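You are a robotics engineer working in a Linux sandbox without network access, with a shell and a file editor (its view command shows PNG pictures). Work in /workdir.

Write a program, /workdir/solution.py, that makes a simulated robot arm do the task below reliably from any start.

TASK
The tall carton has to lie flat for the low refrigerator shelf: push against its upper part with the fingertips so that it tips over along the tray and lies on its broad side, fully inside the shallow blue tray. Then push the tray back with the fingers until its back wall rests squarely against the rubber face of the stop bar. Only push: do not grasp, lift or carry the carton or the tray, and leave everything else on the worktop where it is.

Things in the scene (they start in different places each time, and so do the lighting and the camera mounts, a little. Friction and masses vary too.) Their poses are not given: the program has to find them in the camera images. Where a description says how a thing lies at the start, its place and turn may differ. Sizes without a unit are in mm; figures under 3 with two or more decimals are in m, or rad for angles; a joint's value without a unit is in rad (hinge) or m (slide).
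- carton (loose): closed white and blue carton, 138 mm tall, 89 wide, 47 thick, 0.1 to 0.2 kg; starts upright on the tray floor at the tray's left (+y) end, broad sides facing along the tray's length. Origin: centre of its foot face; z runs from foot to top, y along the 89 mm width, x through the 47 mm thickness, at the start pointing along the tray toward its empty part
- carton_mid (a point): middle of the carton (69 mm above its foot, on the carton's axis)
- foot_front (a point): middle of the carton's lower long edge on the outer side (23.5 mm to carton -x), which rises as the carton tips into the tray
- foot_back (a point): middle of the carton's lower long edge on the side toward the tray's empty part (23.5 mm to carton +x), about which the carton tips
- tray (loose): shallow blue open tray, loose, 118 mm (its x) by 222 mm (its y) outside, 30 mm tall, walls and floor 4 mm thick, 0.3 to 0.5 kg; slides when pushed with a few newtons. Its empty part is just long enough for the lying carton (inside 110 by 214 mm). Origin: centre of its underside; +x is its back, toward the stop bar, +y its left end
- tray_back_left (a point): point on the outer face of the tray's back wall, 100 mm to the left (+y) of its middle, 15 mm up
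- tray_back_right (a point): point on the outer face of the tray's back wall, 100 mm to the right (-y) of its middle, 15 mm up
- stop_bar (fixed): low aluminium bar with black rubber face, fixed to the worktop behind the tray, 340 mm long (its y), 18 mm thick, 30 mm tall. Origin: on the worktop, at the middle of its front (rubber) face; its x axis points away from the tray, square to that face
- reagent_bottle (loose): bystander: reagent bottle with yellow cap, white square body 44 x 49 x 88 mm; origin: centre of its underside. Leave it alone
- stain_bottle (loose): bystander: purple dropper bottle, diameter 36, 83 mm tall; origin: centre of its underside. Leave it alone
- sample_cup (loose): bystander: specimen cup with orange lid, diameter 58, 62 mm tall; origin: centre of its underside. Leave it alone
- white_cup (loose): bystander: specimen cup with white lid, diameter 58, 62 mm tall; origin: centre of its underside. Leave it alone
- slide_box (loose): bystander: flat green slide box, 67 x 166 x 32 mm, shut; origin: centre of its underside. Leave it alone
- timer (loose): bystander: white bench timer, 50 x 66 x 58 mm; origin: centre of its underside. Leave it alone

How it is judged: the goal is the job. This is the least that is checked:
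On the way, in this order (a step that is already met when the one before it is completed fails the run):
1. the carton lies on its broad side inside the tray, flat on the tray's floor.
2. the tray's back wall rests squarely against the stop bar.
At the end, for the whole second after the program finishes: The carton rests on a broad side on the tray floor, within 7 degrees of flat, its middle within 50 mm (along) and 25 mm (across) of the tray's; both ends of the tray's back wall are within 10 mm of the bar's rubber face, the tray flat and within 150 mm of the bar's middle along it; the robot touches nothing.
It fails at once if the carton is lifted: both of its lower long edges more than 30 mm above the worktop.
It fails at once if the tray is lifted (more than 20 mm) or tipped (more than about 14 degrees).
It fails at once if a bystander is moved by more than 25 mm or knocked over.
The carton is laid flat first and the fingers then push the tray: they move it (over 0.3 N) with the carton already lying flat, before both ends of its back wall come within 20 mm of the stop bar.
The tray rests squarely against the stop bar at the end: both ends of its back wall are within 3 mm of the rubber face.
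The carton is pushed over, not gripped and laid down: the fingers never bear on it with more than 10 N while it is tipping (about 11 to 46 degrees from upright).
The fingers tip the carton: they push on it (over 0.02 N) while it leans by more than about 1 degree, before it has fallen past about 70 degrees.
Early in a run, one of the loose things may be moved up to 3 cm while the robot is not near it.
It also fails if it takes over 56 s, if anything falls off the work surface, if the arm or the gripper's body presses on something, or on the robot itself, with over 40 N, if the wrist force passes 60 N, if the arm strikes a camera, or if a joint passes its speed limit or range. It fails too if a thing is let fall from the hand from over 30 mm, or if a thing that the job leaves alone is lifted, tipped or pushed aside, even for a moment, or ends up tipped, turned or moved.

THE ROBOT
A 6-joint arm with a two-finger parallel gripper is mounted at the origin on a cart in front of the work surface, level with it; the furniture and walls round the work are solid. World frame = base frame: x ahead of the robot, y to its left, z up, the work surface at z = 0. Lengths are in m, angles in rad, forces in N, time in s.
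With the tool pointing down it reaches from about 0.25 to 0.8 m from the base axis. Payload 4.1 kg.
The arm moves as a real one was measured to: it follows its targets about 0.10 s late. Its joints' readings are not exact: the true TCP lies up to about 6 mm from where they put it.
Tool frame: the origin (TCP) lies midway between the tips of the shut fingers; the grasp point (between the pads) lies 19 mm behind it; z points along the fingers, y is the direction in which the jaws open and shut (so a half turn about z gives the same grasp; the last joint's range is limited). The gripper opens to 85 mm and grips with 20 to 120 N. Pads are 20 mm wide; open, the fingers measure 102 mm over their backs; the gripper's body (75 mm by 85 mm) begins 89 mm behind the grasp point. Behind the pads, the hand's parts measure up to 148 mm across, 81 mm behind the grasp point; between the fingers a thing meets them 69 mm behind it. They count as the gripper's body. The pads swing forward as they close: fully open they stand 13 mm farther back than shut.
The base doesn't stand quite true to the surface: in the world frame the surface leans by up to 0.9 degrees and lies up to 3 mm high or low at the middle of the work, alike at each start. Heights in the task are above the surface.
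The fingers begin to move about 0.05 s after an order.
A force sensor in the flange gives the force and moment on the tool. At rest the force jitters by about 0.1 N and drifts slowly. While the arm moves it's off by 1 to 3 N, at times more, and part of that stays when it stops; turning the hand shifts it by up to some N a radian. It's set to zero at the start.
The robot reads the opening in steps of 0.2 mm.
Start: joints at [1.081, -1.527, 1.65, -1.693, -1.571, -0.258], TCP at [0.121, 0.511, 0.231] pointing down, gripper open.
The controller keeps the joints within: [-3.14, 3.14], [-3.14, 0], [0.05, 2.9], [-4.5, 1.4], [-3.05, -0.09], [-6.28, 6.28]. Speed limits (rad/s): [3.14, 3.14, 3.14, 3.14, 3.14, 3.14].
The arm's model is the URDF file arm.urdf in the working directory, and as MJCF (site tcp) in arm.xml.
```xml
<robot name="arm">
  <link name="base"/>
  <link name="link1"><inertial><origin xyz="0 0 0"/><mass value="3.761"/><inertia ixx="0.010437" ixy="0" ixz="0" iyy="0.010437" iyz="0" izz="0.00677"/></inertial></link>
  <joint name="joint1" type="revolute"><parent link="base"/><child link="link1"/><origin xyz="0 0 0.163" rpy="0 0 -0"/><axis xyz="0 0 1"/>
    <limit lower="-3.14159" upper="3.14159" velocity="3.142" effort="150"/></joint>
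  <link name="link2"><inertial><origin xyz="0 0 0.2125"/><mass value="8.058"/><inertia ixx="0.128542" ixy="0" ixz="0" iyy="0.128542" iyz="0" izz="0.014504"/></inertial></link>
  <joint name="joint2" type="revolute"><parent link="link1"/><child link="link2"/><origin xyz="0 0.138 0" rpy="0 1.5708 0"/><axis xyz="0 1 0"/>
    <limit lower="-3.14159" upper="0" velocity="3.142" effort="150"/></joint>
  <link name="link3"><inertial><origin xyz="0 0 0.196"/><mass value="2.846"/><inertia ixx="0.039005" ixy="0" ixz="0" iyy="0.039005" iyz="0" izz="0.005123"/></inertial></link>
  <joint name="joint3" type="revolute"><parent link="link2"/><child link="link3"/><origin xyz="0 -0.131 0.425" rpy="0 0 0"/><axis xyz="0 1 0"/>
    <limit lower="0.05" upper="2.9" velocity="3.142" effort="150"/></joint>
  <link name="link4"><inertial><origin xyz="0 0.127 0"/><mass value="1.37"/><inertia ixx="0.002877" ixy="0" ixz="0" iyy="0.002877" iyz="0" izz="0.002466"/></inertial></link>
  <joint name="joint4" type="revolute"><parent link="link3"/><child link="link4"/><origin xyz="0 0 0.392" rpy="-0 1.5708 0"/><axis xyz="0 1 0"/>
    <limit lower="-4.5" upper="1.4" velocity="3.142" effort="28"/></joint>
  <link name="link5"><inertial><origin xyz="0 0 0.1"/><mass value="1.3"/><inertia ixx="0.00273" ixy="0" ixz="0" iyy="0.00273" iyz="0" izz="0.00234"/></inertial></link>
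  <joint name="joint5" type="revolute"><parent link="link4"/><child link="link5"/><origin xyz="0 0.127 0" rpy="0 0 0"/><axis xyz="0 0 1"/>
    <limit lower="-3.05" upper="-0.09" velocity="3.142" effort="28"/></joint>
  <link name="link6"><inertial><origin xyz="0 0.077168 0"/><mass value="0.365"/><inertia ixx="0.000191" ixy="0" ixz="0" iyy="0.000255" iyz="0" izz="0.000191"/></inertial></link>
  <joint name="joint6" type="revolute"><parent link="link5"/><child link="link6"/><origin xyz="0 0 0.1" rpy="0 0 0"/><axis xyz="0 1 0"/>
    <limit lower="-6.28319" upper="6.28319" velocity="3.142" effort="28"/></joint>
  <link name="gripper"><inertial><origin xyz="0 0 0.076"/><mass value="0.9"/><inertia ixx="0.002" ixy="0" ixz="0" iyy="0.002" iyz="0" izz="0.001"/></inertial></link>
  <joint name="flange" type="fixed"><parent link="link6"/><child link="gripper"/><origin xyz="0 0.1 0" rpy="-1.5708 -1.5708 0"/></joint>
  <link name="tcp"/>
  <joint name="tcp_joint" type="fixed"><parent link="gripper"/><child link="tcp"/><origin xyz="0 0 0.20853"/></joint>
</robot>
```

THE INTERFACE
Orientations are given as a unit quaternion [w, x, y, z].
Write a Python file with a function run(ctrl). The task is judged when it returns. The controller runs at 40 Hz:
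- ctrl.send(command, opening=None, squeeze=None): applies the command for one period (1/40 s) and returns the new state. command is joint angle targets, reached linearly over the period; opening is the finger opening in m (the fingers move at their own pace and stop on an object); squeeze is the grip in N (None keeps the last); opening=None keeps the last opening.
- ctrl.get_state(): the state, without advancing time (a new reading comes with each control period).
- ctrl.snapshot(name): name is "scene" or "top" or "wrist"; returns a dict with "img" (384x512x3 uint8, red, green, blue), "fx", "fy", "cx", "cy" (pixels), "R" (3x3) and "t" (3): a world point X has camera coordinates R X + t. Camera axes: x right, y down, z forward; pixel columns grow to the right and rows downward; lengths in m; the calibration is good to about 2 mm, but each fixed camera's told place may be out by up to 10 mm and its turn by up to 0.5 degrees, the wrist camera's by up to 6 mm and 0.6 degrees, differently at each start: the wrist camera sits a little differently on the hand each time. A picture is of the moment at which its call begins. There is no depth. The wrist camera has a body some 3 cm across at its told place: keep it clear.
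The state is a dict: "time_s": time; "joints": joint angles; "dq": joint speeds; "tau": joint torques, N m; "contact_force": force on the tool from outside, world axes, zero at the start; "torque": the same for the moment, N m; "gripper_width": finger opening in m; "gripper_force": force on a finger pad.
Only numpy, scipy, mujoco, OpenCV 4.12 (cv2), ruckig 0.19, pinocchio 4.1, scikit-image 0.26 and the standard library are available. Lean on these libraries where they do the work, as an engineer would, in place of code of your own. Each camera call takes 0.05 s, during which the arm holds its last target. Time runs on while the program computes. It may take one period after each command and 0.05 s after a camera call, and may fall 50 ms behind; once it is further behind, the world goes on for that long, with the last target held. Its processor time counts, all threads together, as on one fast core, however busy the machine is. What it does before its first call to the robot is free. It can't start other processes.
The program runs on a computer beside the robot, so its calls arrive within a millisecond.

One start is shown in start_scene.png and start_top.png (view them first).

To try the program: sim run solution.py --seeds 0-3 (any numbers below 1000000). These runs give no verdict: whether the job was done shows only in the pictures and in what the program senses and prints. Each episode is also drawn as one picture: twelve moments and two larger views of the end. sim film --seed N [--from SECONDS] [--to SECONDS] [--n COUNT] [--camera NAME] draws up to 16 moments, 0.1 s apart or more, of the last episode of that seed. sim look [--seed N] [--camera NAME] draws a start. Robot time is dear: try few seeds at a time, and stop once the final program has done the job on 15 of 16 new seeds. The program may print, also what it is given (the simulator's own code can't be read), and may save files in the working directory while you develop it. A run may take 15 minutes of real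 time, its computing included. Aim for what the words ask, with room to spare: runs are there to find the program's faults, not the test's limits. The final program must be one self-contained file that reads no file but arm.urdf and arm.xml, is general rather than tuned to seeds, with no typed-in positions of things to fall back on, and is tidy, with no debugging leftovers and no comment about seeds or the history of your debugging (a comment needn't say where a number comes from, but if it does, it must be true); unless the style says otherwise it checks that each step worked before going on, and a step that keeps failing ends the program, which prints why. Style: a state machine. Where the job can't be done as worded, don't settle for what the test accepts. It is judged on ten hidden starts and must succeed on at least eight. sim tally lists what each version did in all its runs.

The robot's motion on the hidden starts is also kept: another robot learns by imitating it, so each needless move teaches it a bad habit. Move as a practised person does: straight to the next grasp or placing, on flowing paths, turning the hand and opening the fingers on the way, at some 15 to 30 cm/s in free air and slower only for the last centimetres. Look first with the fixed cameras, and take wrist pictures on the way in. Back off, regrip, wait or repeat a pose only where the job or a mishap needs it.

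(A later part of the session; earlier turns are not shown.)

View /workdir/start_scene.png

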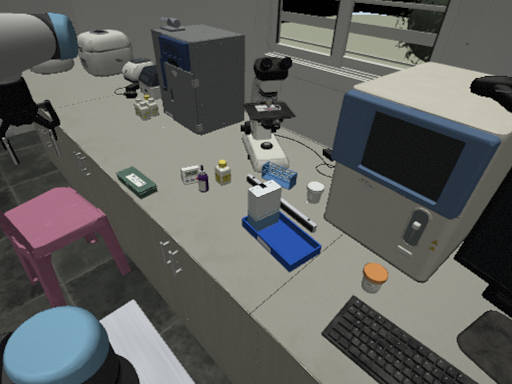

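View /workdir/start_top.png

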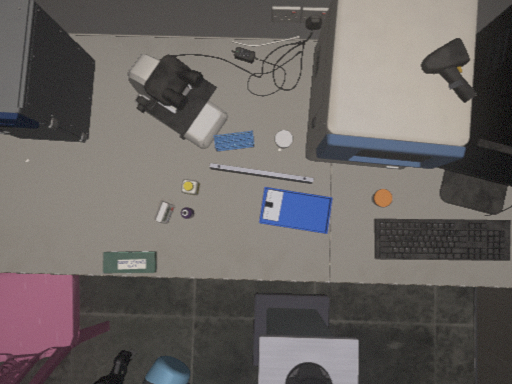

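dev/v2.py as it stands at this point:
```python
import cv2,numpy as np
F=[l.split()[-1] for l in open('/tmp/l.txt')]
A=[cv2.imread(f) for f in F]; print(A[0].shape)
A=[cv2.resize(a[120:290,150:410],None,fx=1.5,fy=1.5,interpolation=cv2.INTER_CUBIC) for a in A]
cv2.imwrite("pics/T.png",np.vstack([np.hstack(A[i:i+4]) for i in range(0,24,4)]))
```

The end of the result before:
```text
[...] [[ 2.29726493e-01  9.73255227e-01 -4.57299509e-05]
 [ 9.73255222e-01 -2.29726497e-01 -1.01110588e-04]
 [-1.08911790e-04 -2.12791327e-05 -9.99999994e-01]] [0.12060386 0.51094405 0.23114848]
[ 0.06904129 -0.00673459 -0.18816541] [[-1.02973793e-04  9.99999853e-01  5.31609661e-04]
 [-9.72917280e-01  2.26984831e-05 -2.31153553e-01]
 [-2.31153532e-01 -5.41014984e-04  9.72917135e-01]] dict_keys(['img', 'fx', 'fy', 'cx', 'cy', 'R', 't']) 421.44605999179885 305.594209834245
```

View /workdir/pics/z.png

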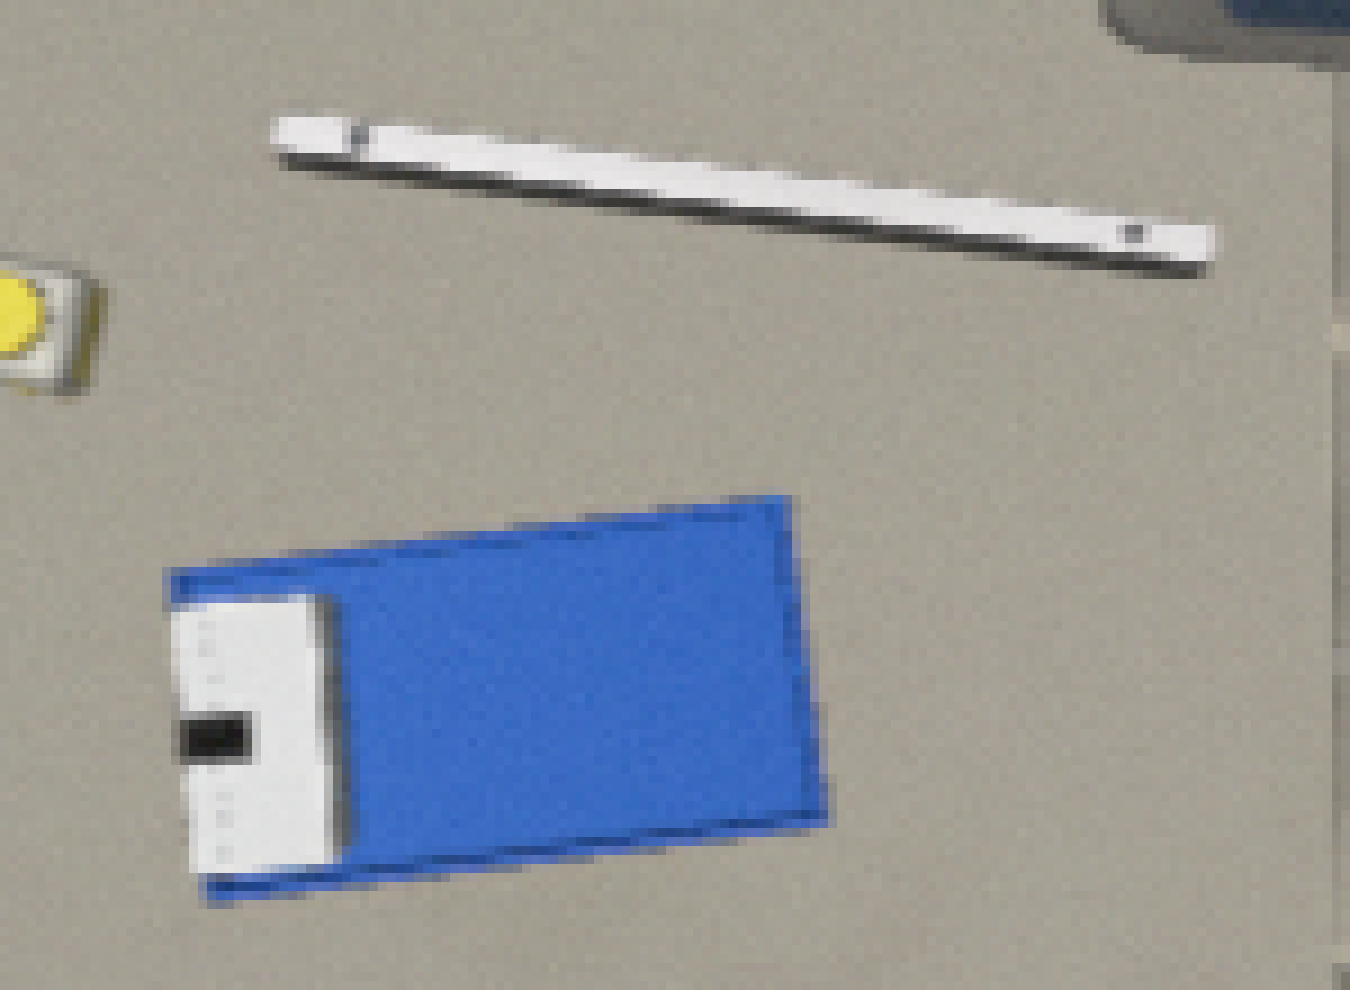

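```bash
cd /workdir; cat > dev/e1.py <<'E'
import pickle, numpy as np, cv2, mujoco
from collections import deque
from scipy.spatial.transform import Rotation
DT=1/40
class Cam:
    def __init__(s,d):
        s.img=d["img"];s.R=np.array(d["R"]);s.t=np.array(d["t"]);s.f=np.array([d["fx"],d["fy"]]);s.c=np.array([d["cx"],d["cy"]]);s.eye=-s.R.T@s.t
    def plane(s,px,z):
        r=np.c_[(px-s.c)/s.f,np.ones(len(px))]@s.R
        return s.eye[:2]+r[:,:2]*((z-s.eye[2])/r[:,2:])
def rot(a): return np.array([[np.cos(a),-np.sin(a)],[np.sin(a),np.cos(a)]])
def rect(p):
    (cx,cy),(w,h),a=cv2.minAreaRect((p*1000).astype(np.float32)); a=np.radians(a)
    if w>h: w,h,a=h,w,a+np.pi/2
    return np.array([cx/1000,cy/1000,(a+np.pi/2)%np.pi-np.pi/2]),w/1000,h/1000
def find(cam):
    im=cam.img.astype(int); m=((im[...,2]-im[...,0])>60).astype(np.uint8)
    best=None
    for c in cv2.findContours(m,0,1)[0]:
        if len(c)<50: continue
        p,w,h=rect(cam.plane(c[:,0].astype(float),.03)); e=abs(w-.118)+abs(h-.222)
        if best is None or e<best[0]: best=(e,p)
    return best[1]
M=mujoco.MjModel.from_xml_path("arm.xml");D=mujoco.MjData(M)
def fk(q):
    D.qpos[:]=q;mujoco.mj_kinematics(M,D);return D.site_xpos[0].copy(),D.site_xmat[0].reshape(3,3).copy()
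def ik(p,q):
    R=Rotation.from_euler("ZY",[p[3],-p[4]]).as_matrix()@np.diag([-1,1,-1.])
    J=np.zeros((6,6))
    for _ in range(3):
        x,r=fk(q);mujoco.mj_comPos(M,D);mujoco.mj_jacSite(M,D,J[:3],J[3:],0)
        q=q+np.linalg.solve(J,np.r_[p[:3]-x,Rotation.from_matrix(R@r.T).as_rotvec()])
    return q
def run(ctrl):
    snaps=[];log=[]
    def snap(n):
        s=ctrl.get_state();d=ctrl.snapshot(n);snaps.append((n,s,d));return Cam(d)
    tray=find(snap("top"));snap("scene");print(tray)
    q=ctrl.get_state()["joints"];x,r=fk(q);raw=np.r_[x,np.arctan2(-r[1,0],-r[0,0]),0,.085]
    W=np.hanning(16)[1:-1];W/=W.sum();H=deque([raw]*len(W),len(W))
    def tick(p):
        nonlocal q
        H.append(p);o=W@np.array(H);q=ik(o,q);s=ctrl.send(q,opening=o[5]);log.append((o,q,s))
    def go(p,v,every=0):
        nonlocal raw
        p=np.array(p);n=int(max(np.linalg.norm(p[:3]-raw[:3])/v,abs(p[3]-raw[3])/1.5)/DT)+1
        for i in range(1,n+1):
            tick(raw+(p-raw)*i/n)
            if every and i%every==0: snap("wrist")
        raw=p
    def hold(n):
        for _ in range(n): tick(raw)
    def at(x,y,z,h,lean=0,o=.05): return np.r_[tray[:2]+rot(tray[2])@[x,y],z,tray[2]+h,lean,o]
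    h=-np.pi/2
    go(at(0,.19,.19,h),.25,16);snap("wrist");snap("top")
    go(at(0,.14,.11,h),.2);hold(16);snap("wrist");snap("top");snap("scene")
    go(at(0,.10,.11,h),.06);go(at(0,.04,.12,h),.06);hold(14);snap("wrist");hold(10);snap("wrist");snap("top");snap("scene")
    go(at(-.12,0,.12,0,o=.085),.2,10);snap("wrist");go(at(-.10,0,.03,0,o=.085),.2);hold(16);snap("wrist");snap("top");snap("scene")
    pickle.dump((snaps,log),open("data/e1_%d.pkl"%int(tray[0]*1000),"wb"))
E
sim run dev/e1.py --seeds 0-1; ls data
```

```text
seed 0: ran (8.95 s)
  peaks (forces smoothed over 0.04 s; joint_speed as a share of its limit): {'wrist_N': 2.39, 'joint_speed': 0.48}
  printed:
    [0.49377856 0.24442941 0.12422051]
seed 1: ran (8.8 s)
  peaks (forces smoothed over 0.04 s; joint_speed as a share of its limit): {'wrist_N': 2.16, 'joint_speed': 0.5}
  printed:
    [0.43548062 0.18526901 0.15354149]
seed 0 drawn, picture: /workdir/pics/film_10_0.png
seed 1 drawn, picture: /workdir/pics/film_10_1.png
2 run
e1_435.pkl
e1_493.pkl
s0.pkl
s1.pkl
s2.pkl
s3.pkl
s4.pkl
s5.pkl
s6.pkl
s7.pkl
```

```bash
cd /workdir; cat > dev/v3.py <<'E'
import pickle,cv2,numpy as np,sys
sn,log=pickle.load(open(sys.argv[1],"rb"))
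A=[]
for n,s,d in sn[2:]:
    a=d["img"][...,::-1].copy();cv2.putText(a,"%.2f"%s["time_s"],(5,20),0,.6,(0,0,255),2);A.append(a)
while len(A)%4:A.append(A[0]*0)
cv2.imwrite("pics/T.png",np.vstack([np.hstack(A[i:i+4]) for i in range(0,len(A),4)]))
E
python3 dev/v3.py data/e1_493.pkl
```

View /workdir/pics/T.png

View /workdir/pics/film_10_1.png

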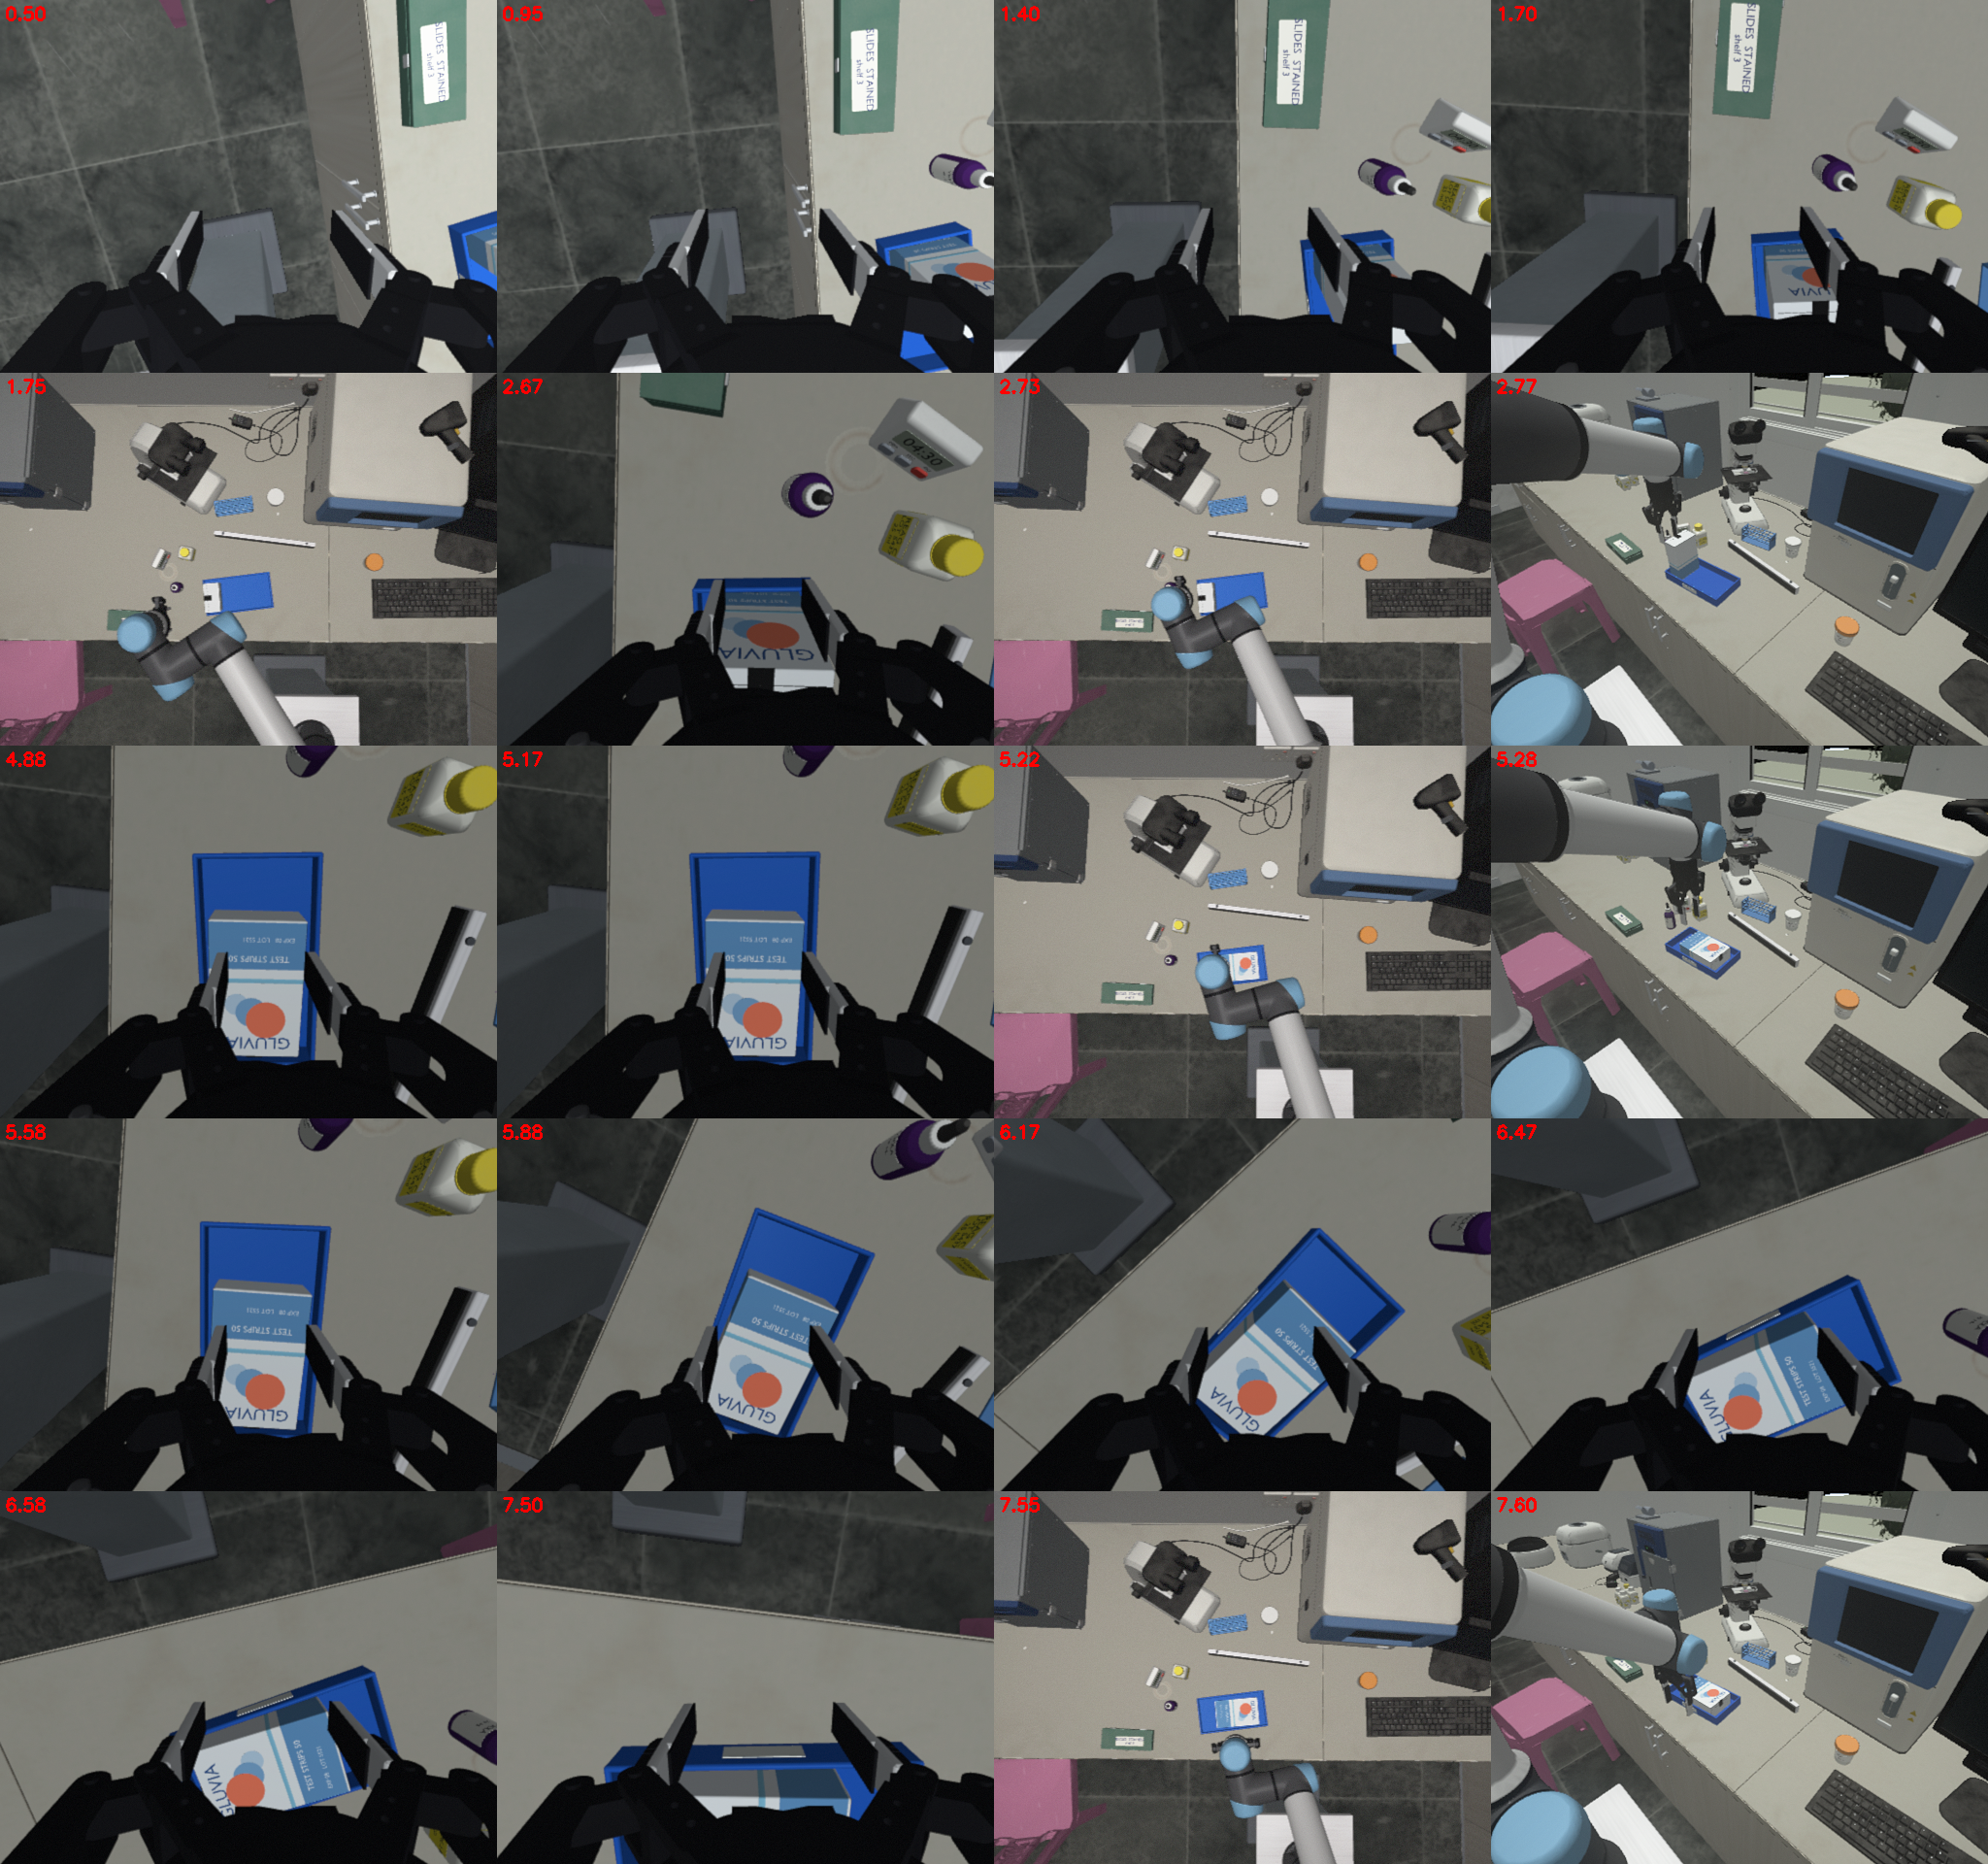

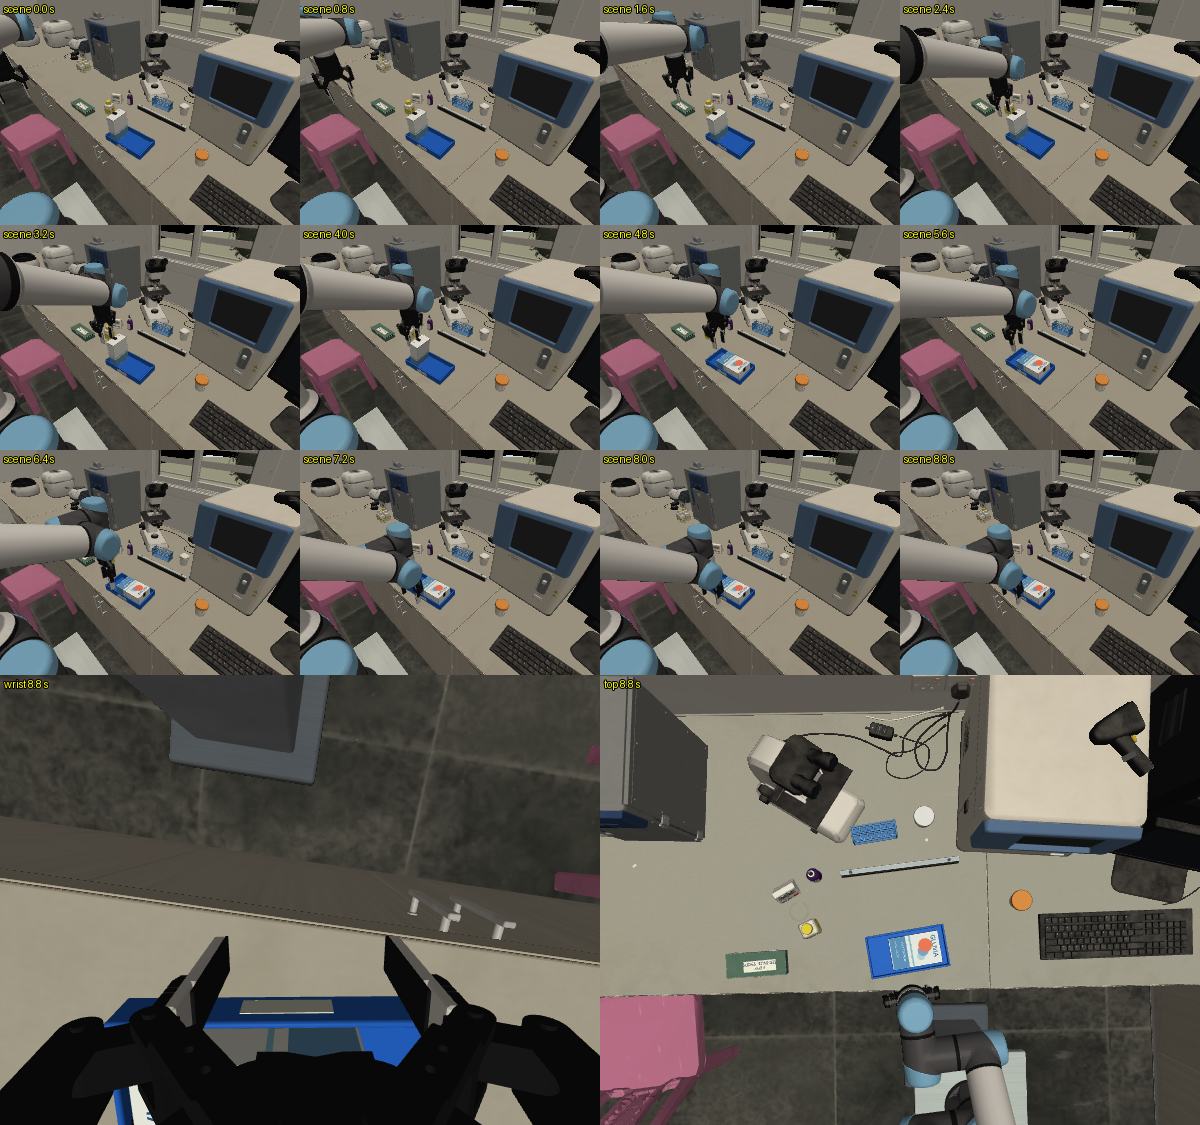

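```bash
cd /workdir; cat > dev/e2.py <<'E'
import numpy as np,cv2,pickle
def run(ctrl):
    q=ctrl.get_state()["joints"];d0=ctrl.snapshot("top");f=lambda d:cv2.GaussianBlur(d["img"],(3,3),0).astype(int)
    prev=f(d0)
    for k in range(20):
        for _ in range(8): s=ctrl.send(q)
        d=ctrl.snapshot("top");a=f(d);m=np.abs(a-prev).max(2)>25;prev=a
        if m.sum()>8:
            r,c=np.nonzero(m);print("%.2f"%s["time_s"],m.sum(),r.min(),r.max(),c.min(),c.max())
    tag=int(abs(d0["t"][0])*1e6)
    pickle.dump((d0,d),open(f"data/e2_{tag}.pkl","wb"));print(tag)
E
sim run dev/e2.py --seeds 8-15 | grep -v -e peaks -e drawn
cat > dev/p2.py <<'E'
import pickle,numpy as np,sys
sys.path.insert(0,'dev');from e1 import fk
sn,log=pickle.load(open("data/e1_493.pkl","rb"))
prev=None
for o,q,s in log[::1][:200]:
    x,_=fk(s["joints"]); t=s["time_s"]
    if t<1.1 or 2.8<t<4.9: print("%.3f"%t,np.round(o[:3]*1e3,1),np.round(x*1e3,1),0 if prev is None else round(np.linalg.norm(x-prev[0])/(t-prev[1]),3),np.round(s["contact_force"],2),s["gripper_width"])
    prev=x,t
E
python3 dev/p2.py
```

```text
seed 8: ran (6.35 s)
  printed:
    204866
seed 9: ran (6.35 s)
  printed:
    215034
seed 10: ran (6.35 s)
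  printed:
    201529
seed 11: ran (6.35 s)
  printed:
    198304
seed 12: ran (6.35 s)
  printed:
    186607
seed 13: ran (6.35 s)
  printed:
    226956
seed 14: ran (6.35 s)
  printed:
    223679
seed 15: ran (6.35 s)
  printed:
    214977
8 run
0.125 [120.6 510.9 231.1] [120.6 510.9 231.1] 0 [ 0.05 -0.08  0.05] 0.085417
0.150 [120.8 510.9 231.1] [120.6 510.9 231.1] 0.0 [-0.04  0.11 -0.02] 0.085417
0.175 [121.3 510.8 231.1] [120.7 510.9 231.1] 0.002 [-0.11  0.16  0.09] 0.084959
0.200 [122.1 510.6 231. ] [120.7 510.9 231.1] 0.003 [-0.66  0.11 -0.2 ] 0.084959
0.225 [123.6 510.3 230.8] [121.  510.9 231.1] 0.009 [-0.59  0.02 -0.21] 0.084959
0.250 [125.9 509.8 230.5] [121.4 510.8 231.1] 0.019 [-0.95 -0.03 -0.11] 0.084959
0.275 [128.9 509.1 230.2] [122.3 510.6 231. ] 0.035 [-1.2  -0.38  0.02] 0.08473
0.300 [132.7 508.3 229.7] [123.6 510.3 230.8] 0.055 [-2.1  -0.2   0.37] 0.084501
0.325 [137.2 507.2 229.2] [125.6 509.9 230.6] 0.08 [-2.01 -0.04  0.5 ] 0.084272
0.350 [142.4 506.1 228.6] [128.2 509.3 230.3] 0.108 [-2.07  1.25  0.63] 0.083814
0.375 [147.9 504.8 227.9] [131.5 508.6 230. ] 0.136 [-2.49  1.14  0.88] 0.083356
0.400 [153.8 503.5 227.2] [135.4 507.7 229.5] 0.163 [-2.21  0.32  0.61] 0.082898
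0.425 [159.8 502.2 226.5] [140.  506.7 229. ] 0.187 [-2.34  0.4   0.3 ] 0.08244
0.450 [165.8 500.9 225.8] [145.  505.6 228.4] 0.207 [-1.38  0.32  0.37] 0.081753
0.475 [171.8 499.5 225.1] [150.4 504.4 227.7] 0.223 [-0.53  0.2  -0.75] 0.081295
0.500 [177.9 498.2 224.4] [156.1 503.2 227. ] 0.233 [-0.99  0.14  0.13] 0.080608
0.575 [183.9 496.8 223.7] [171.2 499.7 225.1] 0.209 [ 1.1   0.61 -1.75] 0.079234
0.600 [189.9 495.5 223. ] [174.5 499.  224.7] 0.136 [-2.02  0.14 -0.32] 0.079234
0.625 [196.  494.1 222.3] [178.1 498.2 224.3] 0.149 [-2.74  0.5  -0.12] 0.078776
0.650 [202.  492.8 221.6] [182.4 497.3 223.9] 0.177 [-2.27  1.29  0.49] 0.078089
0.675 [208.  491.4 220.9] [187.3 496.2 223.3] 0.202 [-2.89  0.84 -0.1 ] 0.077631
0.700 [214.  490.1 220.2] [192.7 495.  222.7] 0.221 [-2.19  0.33 -0.23] 0.076944
0.725 [220.1 488.8 219.4] [198.3 493.8 222. ] 0.231 [-1.69 -0.2  -0.3 ] 0.076486
0.750 [226.1 487.4 218.7] [204.1 492.5 221.4] 0.239 [-2.12 -0.05  0.39] 0.075799
0.775 [232.1 486.1 218. ] [210.  491.2 220.7] 0.243 [-2.32  0.59  0.32] 0.075112
0.800 [238.2 484.7 217.3] [216.  489.9 220. ] 0.246 [-1.44  0.55 -0.5 ] 0.074654
0.825 [244.2 483.4 216.6] [221.9 488.5 219.3] 0.247 [-1.62  0.07  0.11] 0.073967
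0.850 [250.2 482.  215.9] [227.9 487.2 218.6] 0.248 [-0.62 -0.5   0.07] 0.07328
0.875 [256.2 480.7 215.2] [234.  485.9 217.8] 0.248 [-1.41  0.4  -0.39] 0.072822
0.900 [262.3 479.3 214.5] [240.  484.5 217.1] 0.249 [-1.39  0.1  -0.48] 0.072135
0.925 [268.3 478.  213.8] [246.  483.2 216.4] 0.249 [-1.07  0.02 -0.91] 0.071448
0.950 [274.3 476.7 213.1] [252.  481.8 215.7] 0.249 [-1.63 -0.39 -0.47] 0.07099
1.025 [280.4 475.3 212.3] [267.7 478.2 213.8] 0.215 [ 2.46  0.2  -0.63] 0.069616
1.050 [286.4 474.  211.6] [271.  477.4 213.3] 0.137 [-2.21  0.49 -0.29] 0.069616
1.075 [292.4 472.6 210.9] [274.6 476.6 212.9] 0.148 [-3.1   0.92  0.09] 0.069158
2.850 [476.4 383.3 110. ] [476.4 383.3 110. ] 0.002 [-1.93  0.22 -0.1 ] 0.049922
2.875 [476.4 383.3 110. ] [476.4 383.3 110. ] 0.0 [-1.77  0.28 -0.2 ] 0.049922
2.900 [476.5 383.2 110. ] [476.4 383.3 110. ] 0.0 [-1.63  0.24 -0.05] 0.049922
2.925 [476.5 383.  110. ] [476.4 383.3 110. ] 0.001 [-1.56  0.33 -0.13] 0.049922
2.950 [476.5 382.6 110. ] [476.4 383.3 110. ] 0.002 [-1.73  0.5  -0.  ] 0.049922
2.975 [476.6 382.1 110. ] [476.5 383.2 110. ] 0.005 [-1.81  0.47 -0.01] 0.049922
3.000 [476.7 381.3 110. ] [476.5 382.9 110. ] 0.008 [-1.78  0.29 -0.08] 0.049922
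3.025 [476.8 380.4 110. ] [476.5 382.6 110. ] 0.013 [-1.71  0.54 -0.04] 0.049922
3.050 [476.9 379.3 110. ] [476.6 382.1 110. ] 0.019 [-1.35  0.68 -0.18] 0.049922
3.075 [477.1 378.  110. ] [476.6 381.5 110. ] 0.026 [-1.25  1.04 -0.23] 0.049922
3.100 [477.3 376.7 110. ] [476.7 380.7 110. ] 0.033 [-1.31  1.2  -0.18] 0.049922
3.125 [477.4 375.3 110. ] [476.9 379.7 110. ] 0.039 [-1.57  0.75 -0.66] 0.049922
3.150 [477.6 373.8 110. ] [477.  378.6 109.9] 0.045 [-1.71  0.39 -0.8 ] 0.049922
3.175 [477.8 372.3 110. ] [477.1 377.4 109.9] 0.049 [-1.94  0.53 -0.46] 0.049922
3.200 [478.  370.9 110. ] [477.3 376.1 110. ] 0.053 [-2.13  0.29 -0.18] 0.049922
3.225 [478.2 369.4 110. ] [477.5 374.7 110. ] 0.055 [-1.88  0.07  0.34] 0.049922
3.250 [478.4 367.9 110. ] [477.7 373.3 110. ] 0.057 [-1.74  0.33  0.3 ] 0.049922
3.275 [478.5 366.4 110. ] [477.9 371.8 110. ] 0.058 [-1.97  0.73  0.3 ] 0.049922
3.300 [478.7 365.  110. ] [478.  370.4 110. ] 0.058 [-2.09  0.53 -0.43] 0.049922
3.325 [478.9 363.5 110. ] [478.2 368.9 110. ] 0.059 [-1.77  0.24 -0.32] 0.049922
3.350 [479.1 362.  110. ] [478.4 367.5 110. ] 0.059 [-2.22  0.05  0.05] 0.049922
3.375 [479.3 360.6 110. ] [478.6 366.  110. ] 0.059 [-2.31  0.09 -0.33] 0.049922
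3.400 [479.5 359.1 110. ] [478.8 364.5 110. ] 0.059 [-2.49  0.43  0.08] 0.049922
3.425 [479.6 357.6 110. ] [479.  363.1 110. ] 0.059 [-2.33  0.36 -0.24] 0.049922
3.450 [479.8 356.2 110. ] [479.2 361.6 110. ] 0.059 [-2.45  0.62  0.24] 0.049922
3.475 [480.  354.7 110. ] [479.3 360.1 110. ] 0.059 [-2.31  0.92 -0.01] 0.049922
3.500 [480.2 353.2 110. ] [479.5 358.6 110. ] 0.059 [-2.11  1.18 -0.26] 0.049922
3.525 [480.4 351.7 110. ] [479.7 357.2 110. ] 0.058 [-2.22  1.65  0.05] 0.049922
3.550 [480.6 350.3 110. ] [479.9 355.8 110. ] 0.058 [-2.23  1.19 -0.02] 0.049922
3.575 [480.7 348.8 110. ] [480.1 354.3 110. ] 0.059 [-2.28  1.12  0.07] 0.049922
3.600 [480.9 347.3 110.1] [480.3 352.8 110.1] 0.059 [-2.46  1.04 -0.41] 0.049922
3.625 [481.1 345.9 110.1] [480.5 351.4 110.1] 0.059 [-2.23  0.51 -0.52] 0.049922
3.650 [481.3 344.4 110.2] [480.6 349.9 110.1] 0.059 [-2.26  1.   -0.25] 0.049922
3.675 [481.5 342.9 110.3] [480.8 348.4 110.1] 0.059 [-2.45  1.13  0.12] 0.049922
3.700 [481.7 341.5 110.5] [481.  347.  110.2] 0.059 [-2.12  0.95  0.13] 0.049922
3.725 [481.8 340.  110.7] [481.2 345.5 110.2] 0.059 [-2.46  0.81 -0.11] 0.049922
3.750 [482.  338.6 110.9] [481.4 344.  110.3] 0.059 [-2.13  1.16 -0.57] 0.049922
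3.775 [482.2 337.1 111.1] [481.5 342.6 110.5] 0.059 [-1.99  0.45  0.24] 0.049922
3.800 [482.4 335.7 111.3] [481.7 341.1 110.6] 0.059 [-1.95  0.47  0.29] 0.049922
3.825 [482.6 334.2 111.6] [481.9 339.6 110.8] 0.059 [-1.71  0.52  0.12] 0.049922
3.850 [482.7 332.8 111.8] [482.1 338.2 111. ] 0.059 [-2.07  0.43  0.36] 0.049922
3.875 [482.9 331.3 112.1] [482.3 336.7 111.2] 0.059 [-1.95  0.76  0.04] 0.049922
3.900 [483.1 329.9 112.3] [482.4 335.3 111.5] 0.059 [-1.94  0.41 -0.4 ] 0.049922
3.925 [483.3 328.4 112.6] [482.6 333.8 111.7] 0.06 [-2.52  1.06 -0.23] 0.049922
3.950 [483.5 327.  112.8] [482.8 332.3 111.9] 0.059 [-2.36  0.92 -0.22] 0.049922
3.975 [483.7 325.5 113. ] [483.  330.9 112.2] 0.06 [-2.19  0.62 -0.17] 0.049922
4.000 [483.8 324.1 113.3] [483.2 329.4 112.4] 0.059 [-2.71  1.24 -0.12] 0.049922
4.025 [484.  322.6 113.5] [483.4 328.  112.7] 0.06 [-2.17  1.4  -0.13] 0.049922
4.050 [484.2 321.2 113.8] [483.6 326.5 112.9] 0.059 [-2.04  0.96 -0.39] 0.049922
4.075 [484.4 319.7 114. ] [483.8 325.1 113.2] 0.06 [-1.91  0.7  -0.05] 0.049922
4.100 [484.6 318.2 114.3] [483.9 323.6 113.4] 0.059 [-1.91  0.39 -0.35] 0.049922
4.125 [484.7 316.8 114.5] [484.1 322.2 113.6] 0.06 [-1.7  -0.12 -0.33] 0.049922
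4.150 [484.9 315.3 114.8] [484.3 320.7 113.9] 0.059 [-1.9   0.77 -0.23] 0.049922
4.175 [485.1 313.9 115. ] [484.4 319.2 114.1] 0.06 [-1.96  0.54 -0.28] 0.049922
4.200 [485.3 312.4 115.2] [484.6 317.8 114.4] 0.059 [-1.79  0.61  0.03] 0.049922
4.225 [485.5 311.  115.5] [484.8 316.3 114.6] 0.059 [-1.36  0.22 -0.11] 0.049922
4.250 [485.6 309.5 115.7] [485.  314.9 114.8] 0.059 [-1.38  0.18  0.11] 0.049922
4.275 [485.8 308.1 116. ] [485.2 313.4 115.1] 0.06 [-1.58  0.47 -0.15] 0.049922
4.300 [486.  306.6 116.2] [485.3 312.  115.3] 0.059 [-1.57  0.43 -0.61] 0.049922
4.325 [486.2 305.2 116.5] [485.5 310.5 115.6] 0.059 [-2.54  0.63 -0.83] 0.049922
4.350 [486.4 303.7 116.7] [485.7 309.1 115.8] 0.059 [-2.24  0.01 -1.15] 0.049922
4.375 [486.6 302.3 117. ] [485.9 307.6 116.1] 0.059 [-2.41  0.77 -0.51] 0.049922
4.400 [486.7 300.8 117.2] [486.1 306.2 116.3] 0.059 [-2.58  0.59 -0.57] 0.049922
4.425 [486.9 299.4 117.4] [486.3 304.7 116.5] 0.06 [-2.21  0.76 -0.54] 0.049922
4.450 [487.1 297.9 117.7] [486.4 303.3 116.8] 0.059 [-1.65  0.66 -0.71] 0.049922
4.475 [487.3 296.5 117.9] [486.6 301.8 117. ] 0.059 [-1.6   0.92 -0.37] 0.049922
4.500 [487.5 295.  118.2] [486.8 300.4 117.3] 0.059 [-1.75  0.35 -0.13] 0.049922
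4.525 [487.6 293.6 118.4] [487.  298.9 117.5] 0.059 [-1.84  0.68  0.06] 0.049922
4.550 [487.8 292.1 118.7] [487.2 297.5 117.8] 0.059 [-1.67  0.93 -0.29] 0.049922
4.575 [488.  290.7 118.9] [487.3 296.  118. ] 0.059 [-1.95  0.67 -0.6 ] 0.049922
4.600 [488.2 289.4 119.1] [487.5 294.6 118.2] 0.059 [-1.84  0.72 -0.2 ] 0.049922
4.625 [488.3 288.1 119.3] [487.7 293.1 118.5] 0.058 [-2.11  0.2  -0.22] 0.049922
4.650 [488.5 287.  119.5] [487.9 291.7 118.7] 0.057 [-1.98  0.34 -0.53] 0.049922
4.675 [488.6 286.1 119.7] [488.1 290.4 119. ] 0.054 [-2.2   0.43 -0.45] 0.049922
4.700 [488.7 285.4 119.8] [488.2 289.2 119.2] 0.051 [-2.17  0.33  0.1 ] 0.049922
4.725 [488.7 284.9 119.9] [488.4 288.  119.4] 0.046 [-1.89  0.41 -0.16] 0.049922
4.750 [488.8 284.5 119.9] [488.5 287.1 119.5] 0.04 [-1.99 -0.24 -0.05] 0.049922
4.775 [488.8 284.3 120. ] [488.6 286.2 119.7] 0.034 [-2.09 -0.25 -0.23] 0.049922
4.800 [488.8 284.2 120. ] [488.7 285.6 119.8] 0.027 [-2.1   0.22 -0.57] 0.049922
4.825 [488.8 284.1 120. ] [488.8 285.1 119.9] 0.02 [-2.03  0.26 -0.55] 0.049922
4.850 [488.8 284.1 120. ] [488.8 284.7 119.9] 0.015 [-1.91 -0.04 -0.48] 0.049922
4.875 [488.8 284.1 120. ] [488.8 284.5 120. ] 0.01 [-2.04  0.13 -0.48] 0.049922
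```

```bash
cd /workdir; cat > dev/p3.py <<'E'
import pickle,cv2,numpy as np,glob
ims=[pickle.load(open(f,"rb"))[0]["img"][120:290,150:410] for f in sorted(glob.glob("data/e2*"))]
sn,_=pickle.load(open("data/e1_435.pkl","rb"))
ims+=[cv2.resize(d["img"],(260,170),interpolation=cv2.INTER_AREA) if n!="top" else d["img"][120:290,150:410] for n,s,d in sn[3:] if n!="scene"][:12]
A=[]
for im in ims:
    f=im.astype(float);r=(f[...,2]-f[...,1])/(f[...,2]+10)
    A.append(np.vstack([im[...,::-1],cv2.applyColorMap(np.clip(r/0.6*255,0,255).astype(np.uint8),cv2.COLORMAP_TURBO)]))
A=A[:20]
while len(A)%5:A.append(A[0]*0)
cv2.imwrite("pics/T.png",np.vstack([np.hstack(A[i:i+5]) for i in range(0,len(A),5)]))
import collections
for f in [l.split()[-1] for l in open('/tmp/l.txt')]:
    im=cv2.imread(f)[120:290,150:410,::-1].astype(float); m=(im[...,2]-im[...,0]>70)&(np.arange(170)[:,None]>45)
    w=np.median(im.reshape(-1,3),0);t=np.median(im[m],0);n=t/w
    print(w,t,round(1-t[1]/t[2],2),round(1-n[1]/n[2],2))
w=[d for n,s,d in sn if n=="wrist"][6]["img"];print(w[100:260:6,262].tolist())
E
python3 dev/p3.py
```

View /workdir/pics/T.png

```text
[153. 150. 144.] [ 70. 115. 194.] 0.41 0.43
[149. 145. 138.] [ 74. 124. 219.] 0.43 0.46
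[171. 166. 158.] [ 91. 138. 222.] 0.38 0.41
[153. 148. 139.] [ 51. 101. 198.] 0.49 0.52
[148. 143. 134.] [ 83. 136. 222.] 0.39 0.43
[154. 150. 143.] [ 79. 130. 220.] 0.41 0.44
[169. 162. 153.] [ 71. 122. 213.] 0.43 0.46
[151. 148. 141.] [ 92. 149. 225.] 0.34 0.37
[164. 161. 152.] [ 68. 127. 229.] 0.45 0.48
[142. 139. 135.] [ 67. 106. 177.] 0.4 0.42
[160. 155. 144.] [ 69. 117. 202.] 0.42 0.46
[153. 149. 143.] [ 68. 112. 198.] 0.43 0.46
[144. 140. 131.] [ 69.  97. 164.] 0.41 0.45
[143. 138. 131.] [ 70. 115. 202.] 0.43 0.46
[143. 139. 132.] [ 79. 134. 220.] 0.39 0.42
[174. 164. 148.] [ 59. 110. 201.] 0.45 0.51
[162. 157. 148.] [ 85. 142. 231.] 0.39 0.42
[140. 135. 130.] [ 59.  95. 173.] 0.45 0.47
[161. 154. 145.] [ 94. 146. 230.] 0.37 0.4
[162. 158. 149.] [ 61. 110. 211.] 0.48 0.51
[152. 146. 135.] [ 58. 106. 198.] 0.46 0.5
[158. 153. 145.] [ 62. 106. 193.] 0.45 0.48
[153. 148. 140.] [ 56.  99. 189.] 0.48 0.5
[141. 136. 131.] [ 76. 125. 218.] 0.43 0.45
[[142, 139, 127], [141, 139, 127], [141, 138, 128], [141, 137, 128], [79, 86, 105], [45, 80, 151], [50, 93, 176], [47, 92, 176], [45, 92, 176], [44, 92, 176], [44, 91, 176], [44, 91, 176], [43, 91, 176], [41, 90, 174], [43, 91, 175], [85, 87, 92], [85, 87, 92], [181, 191, 195], [84, 129, 166], [86, 131, 168], [127, 159, 183], [86, 131, 167], [86, 131, 167], [114, 148, 176], [85, 130, 167], [202, 206, 202], [204, 208, 204]]
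```

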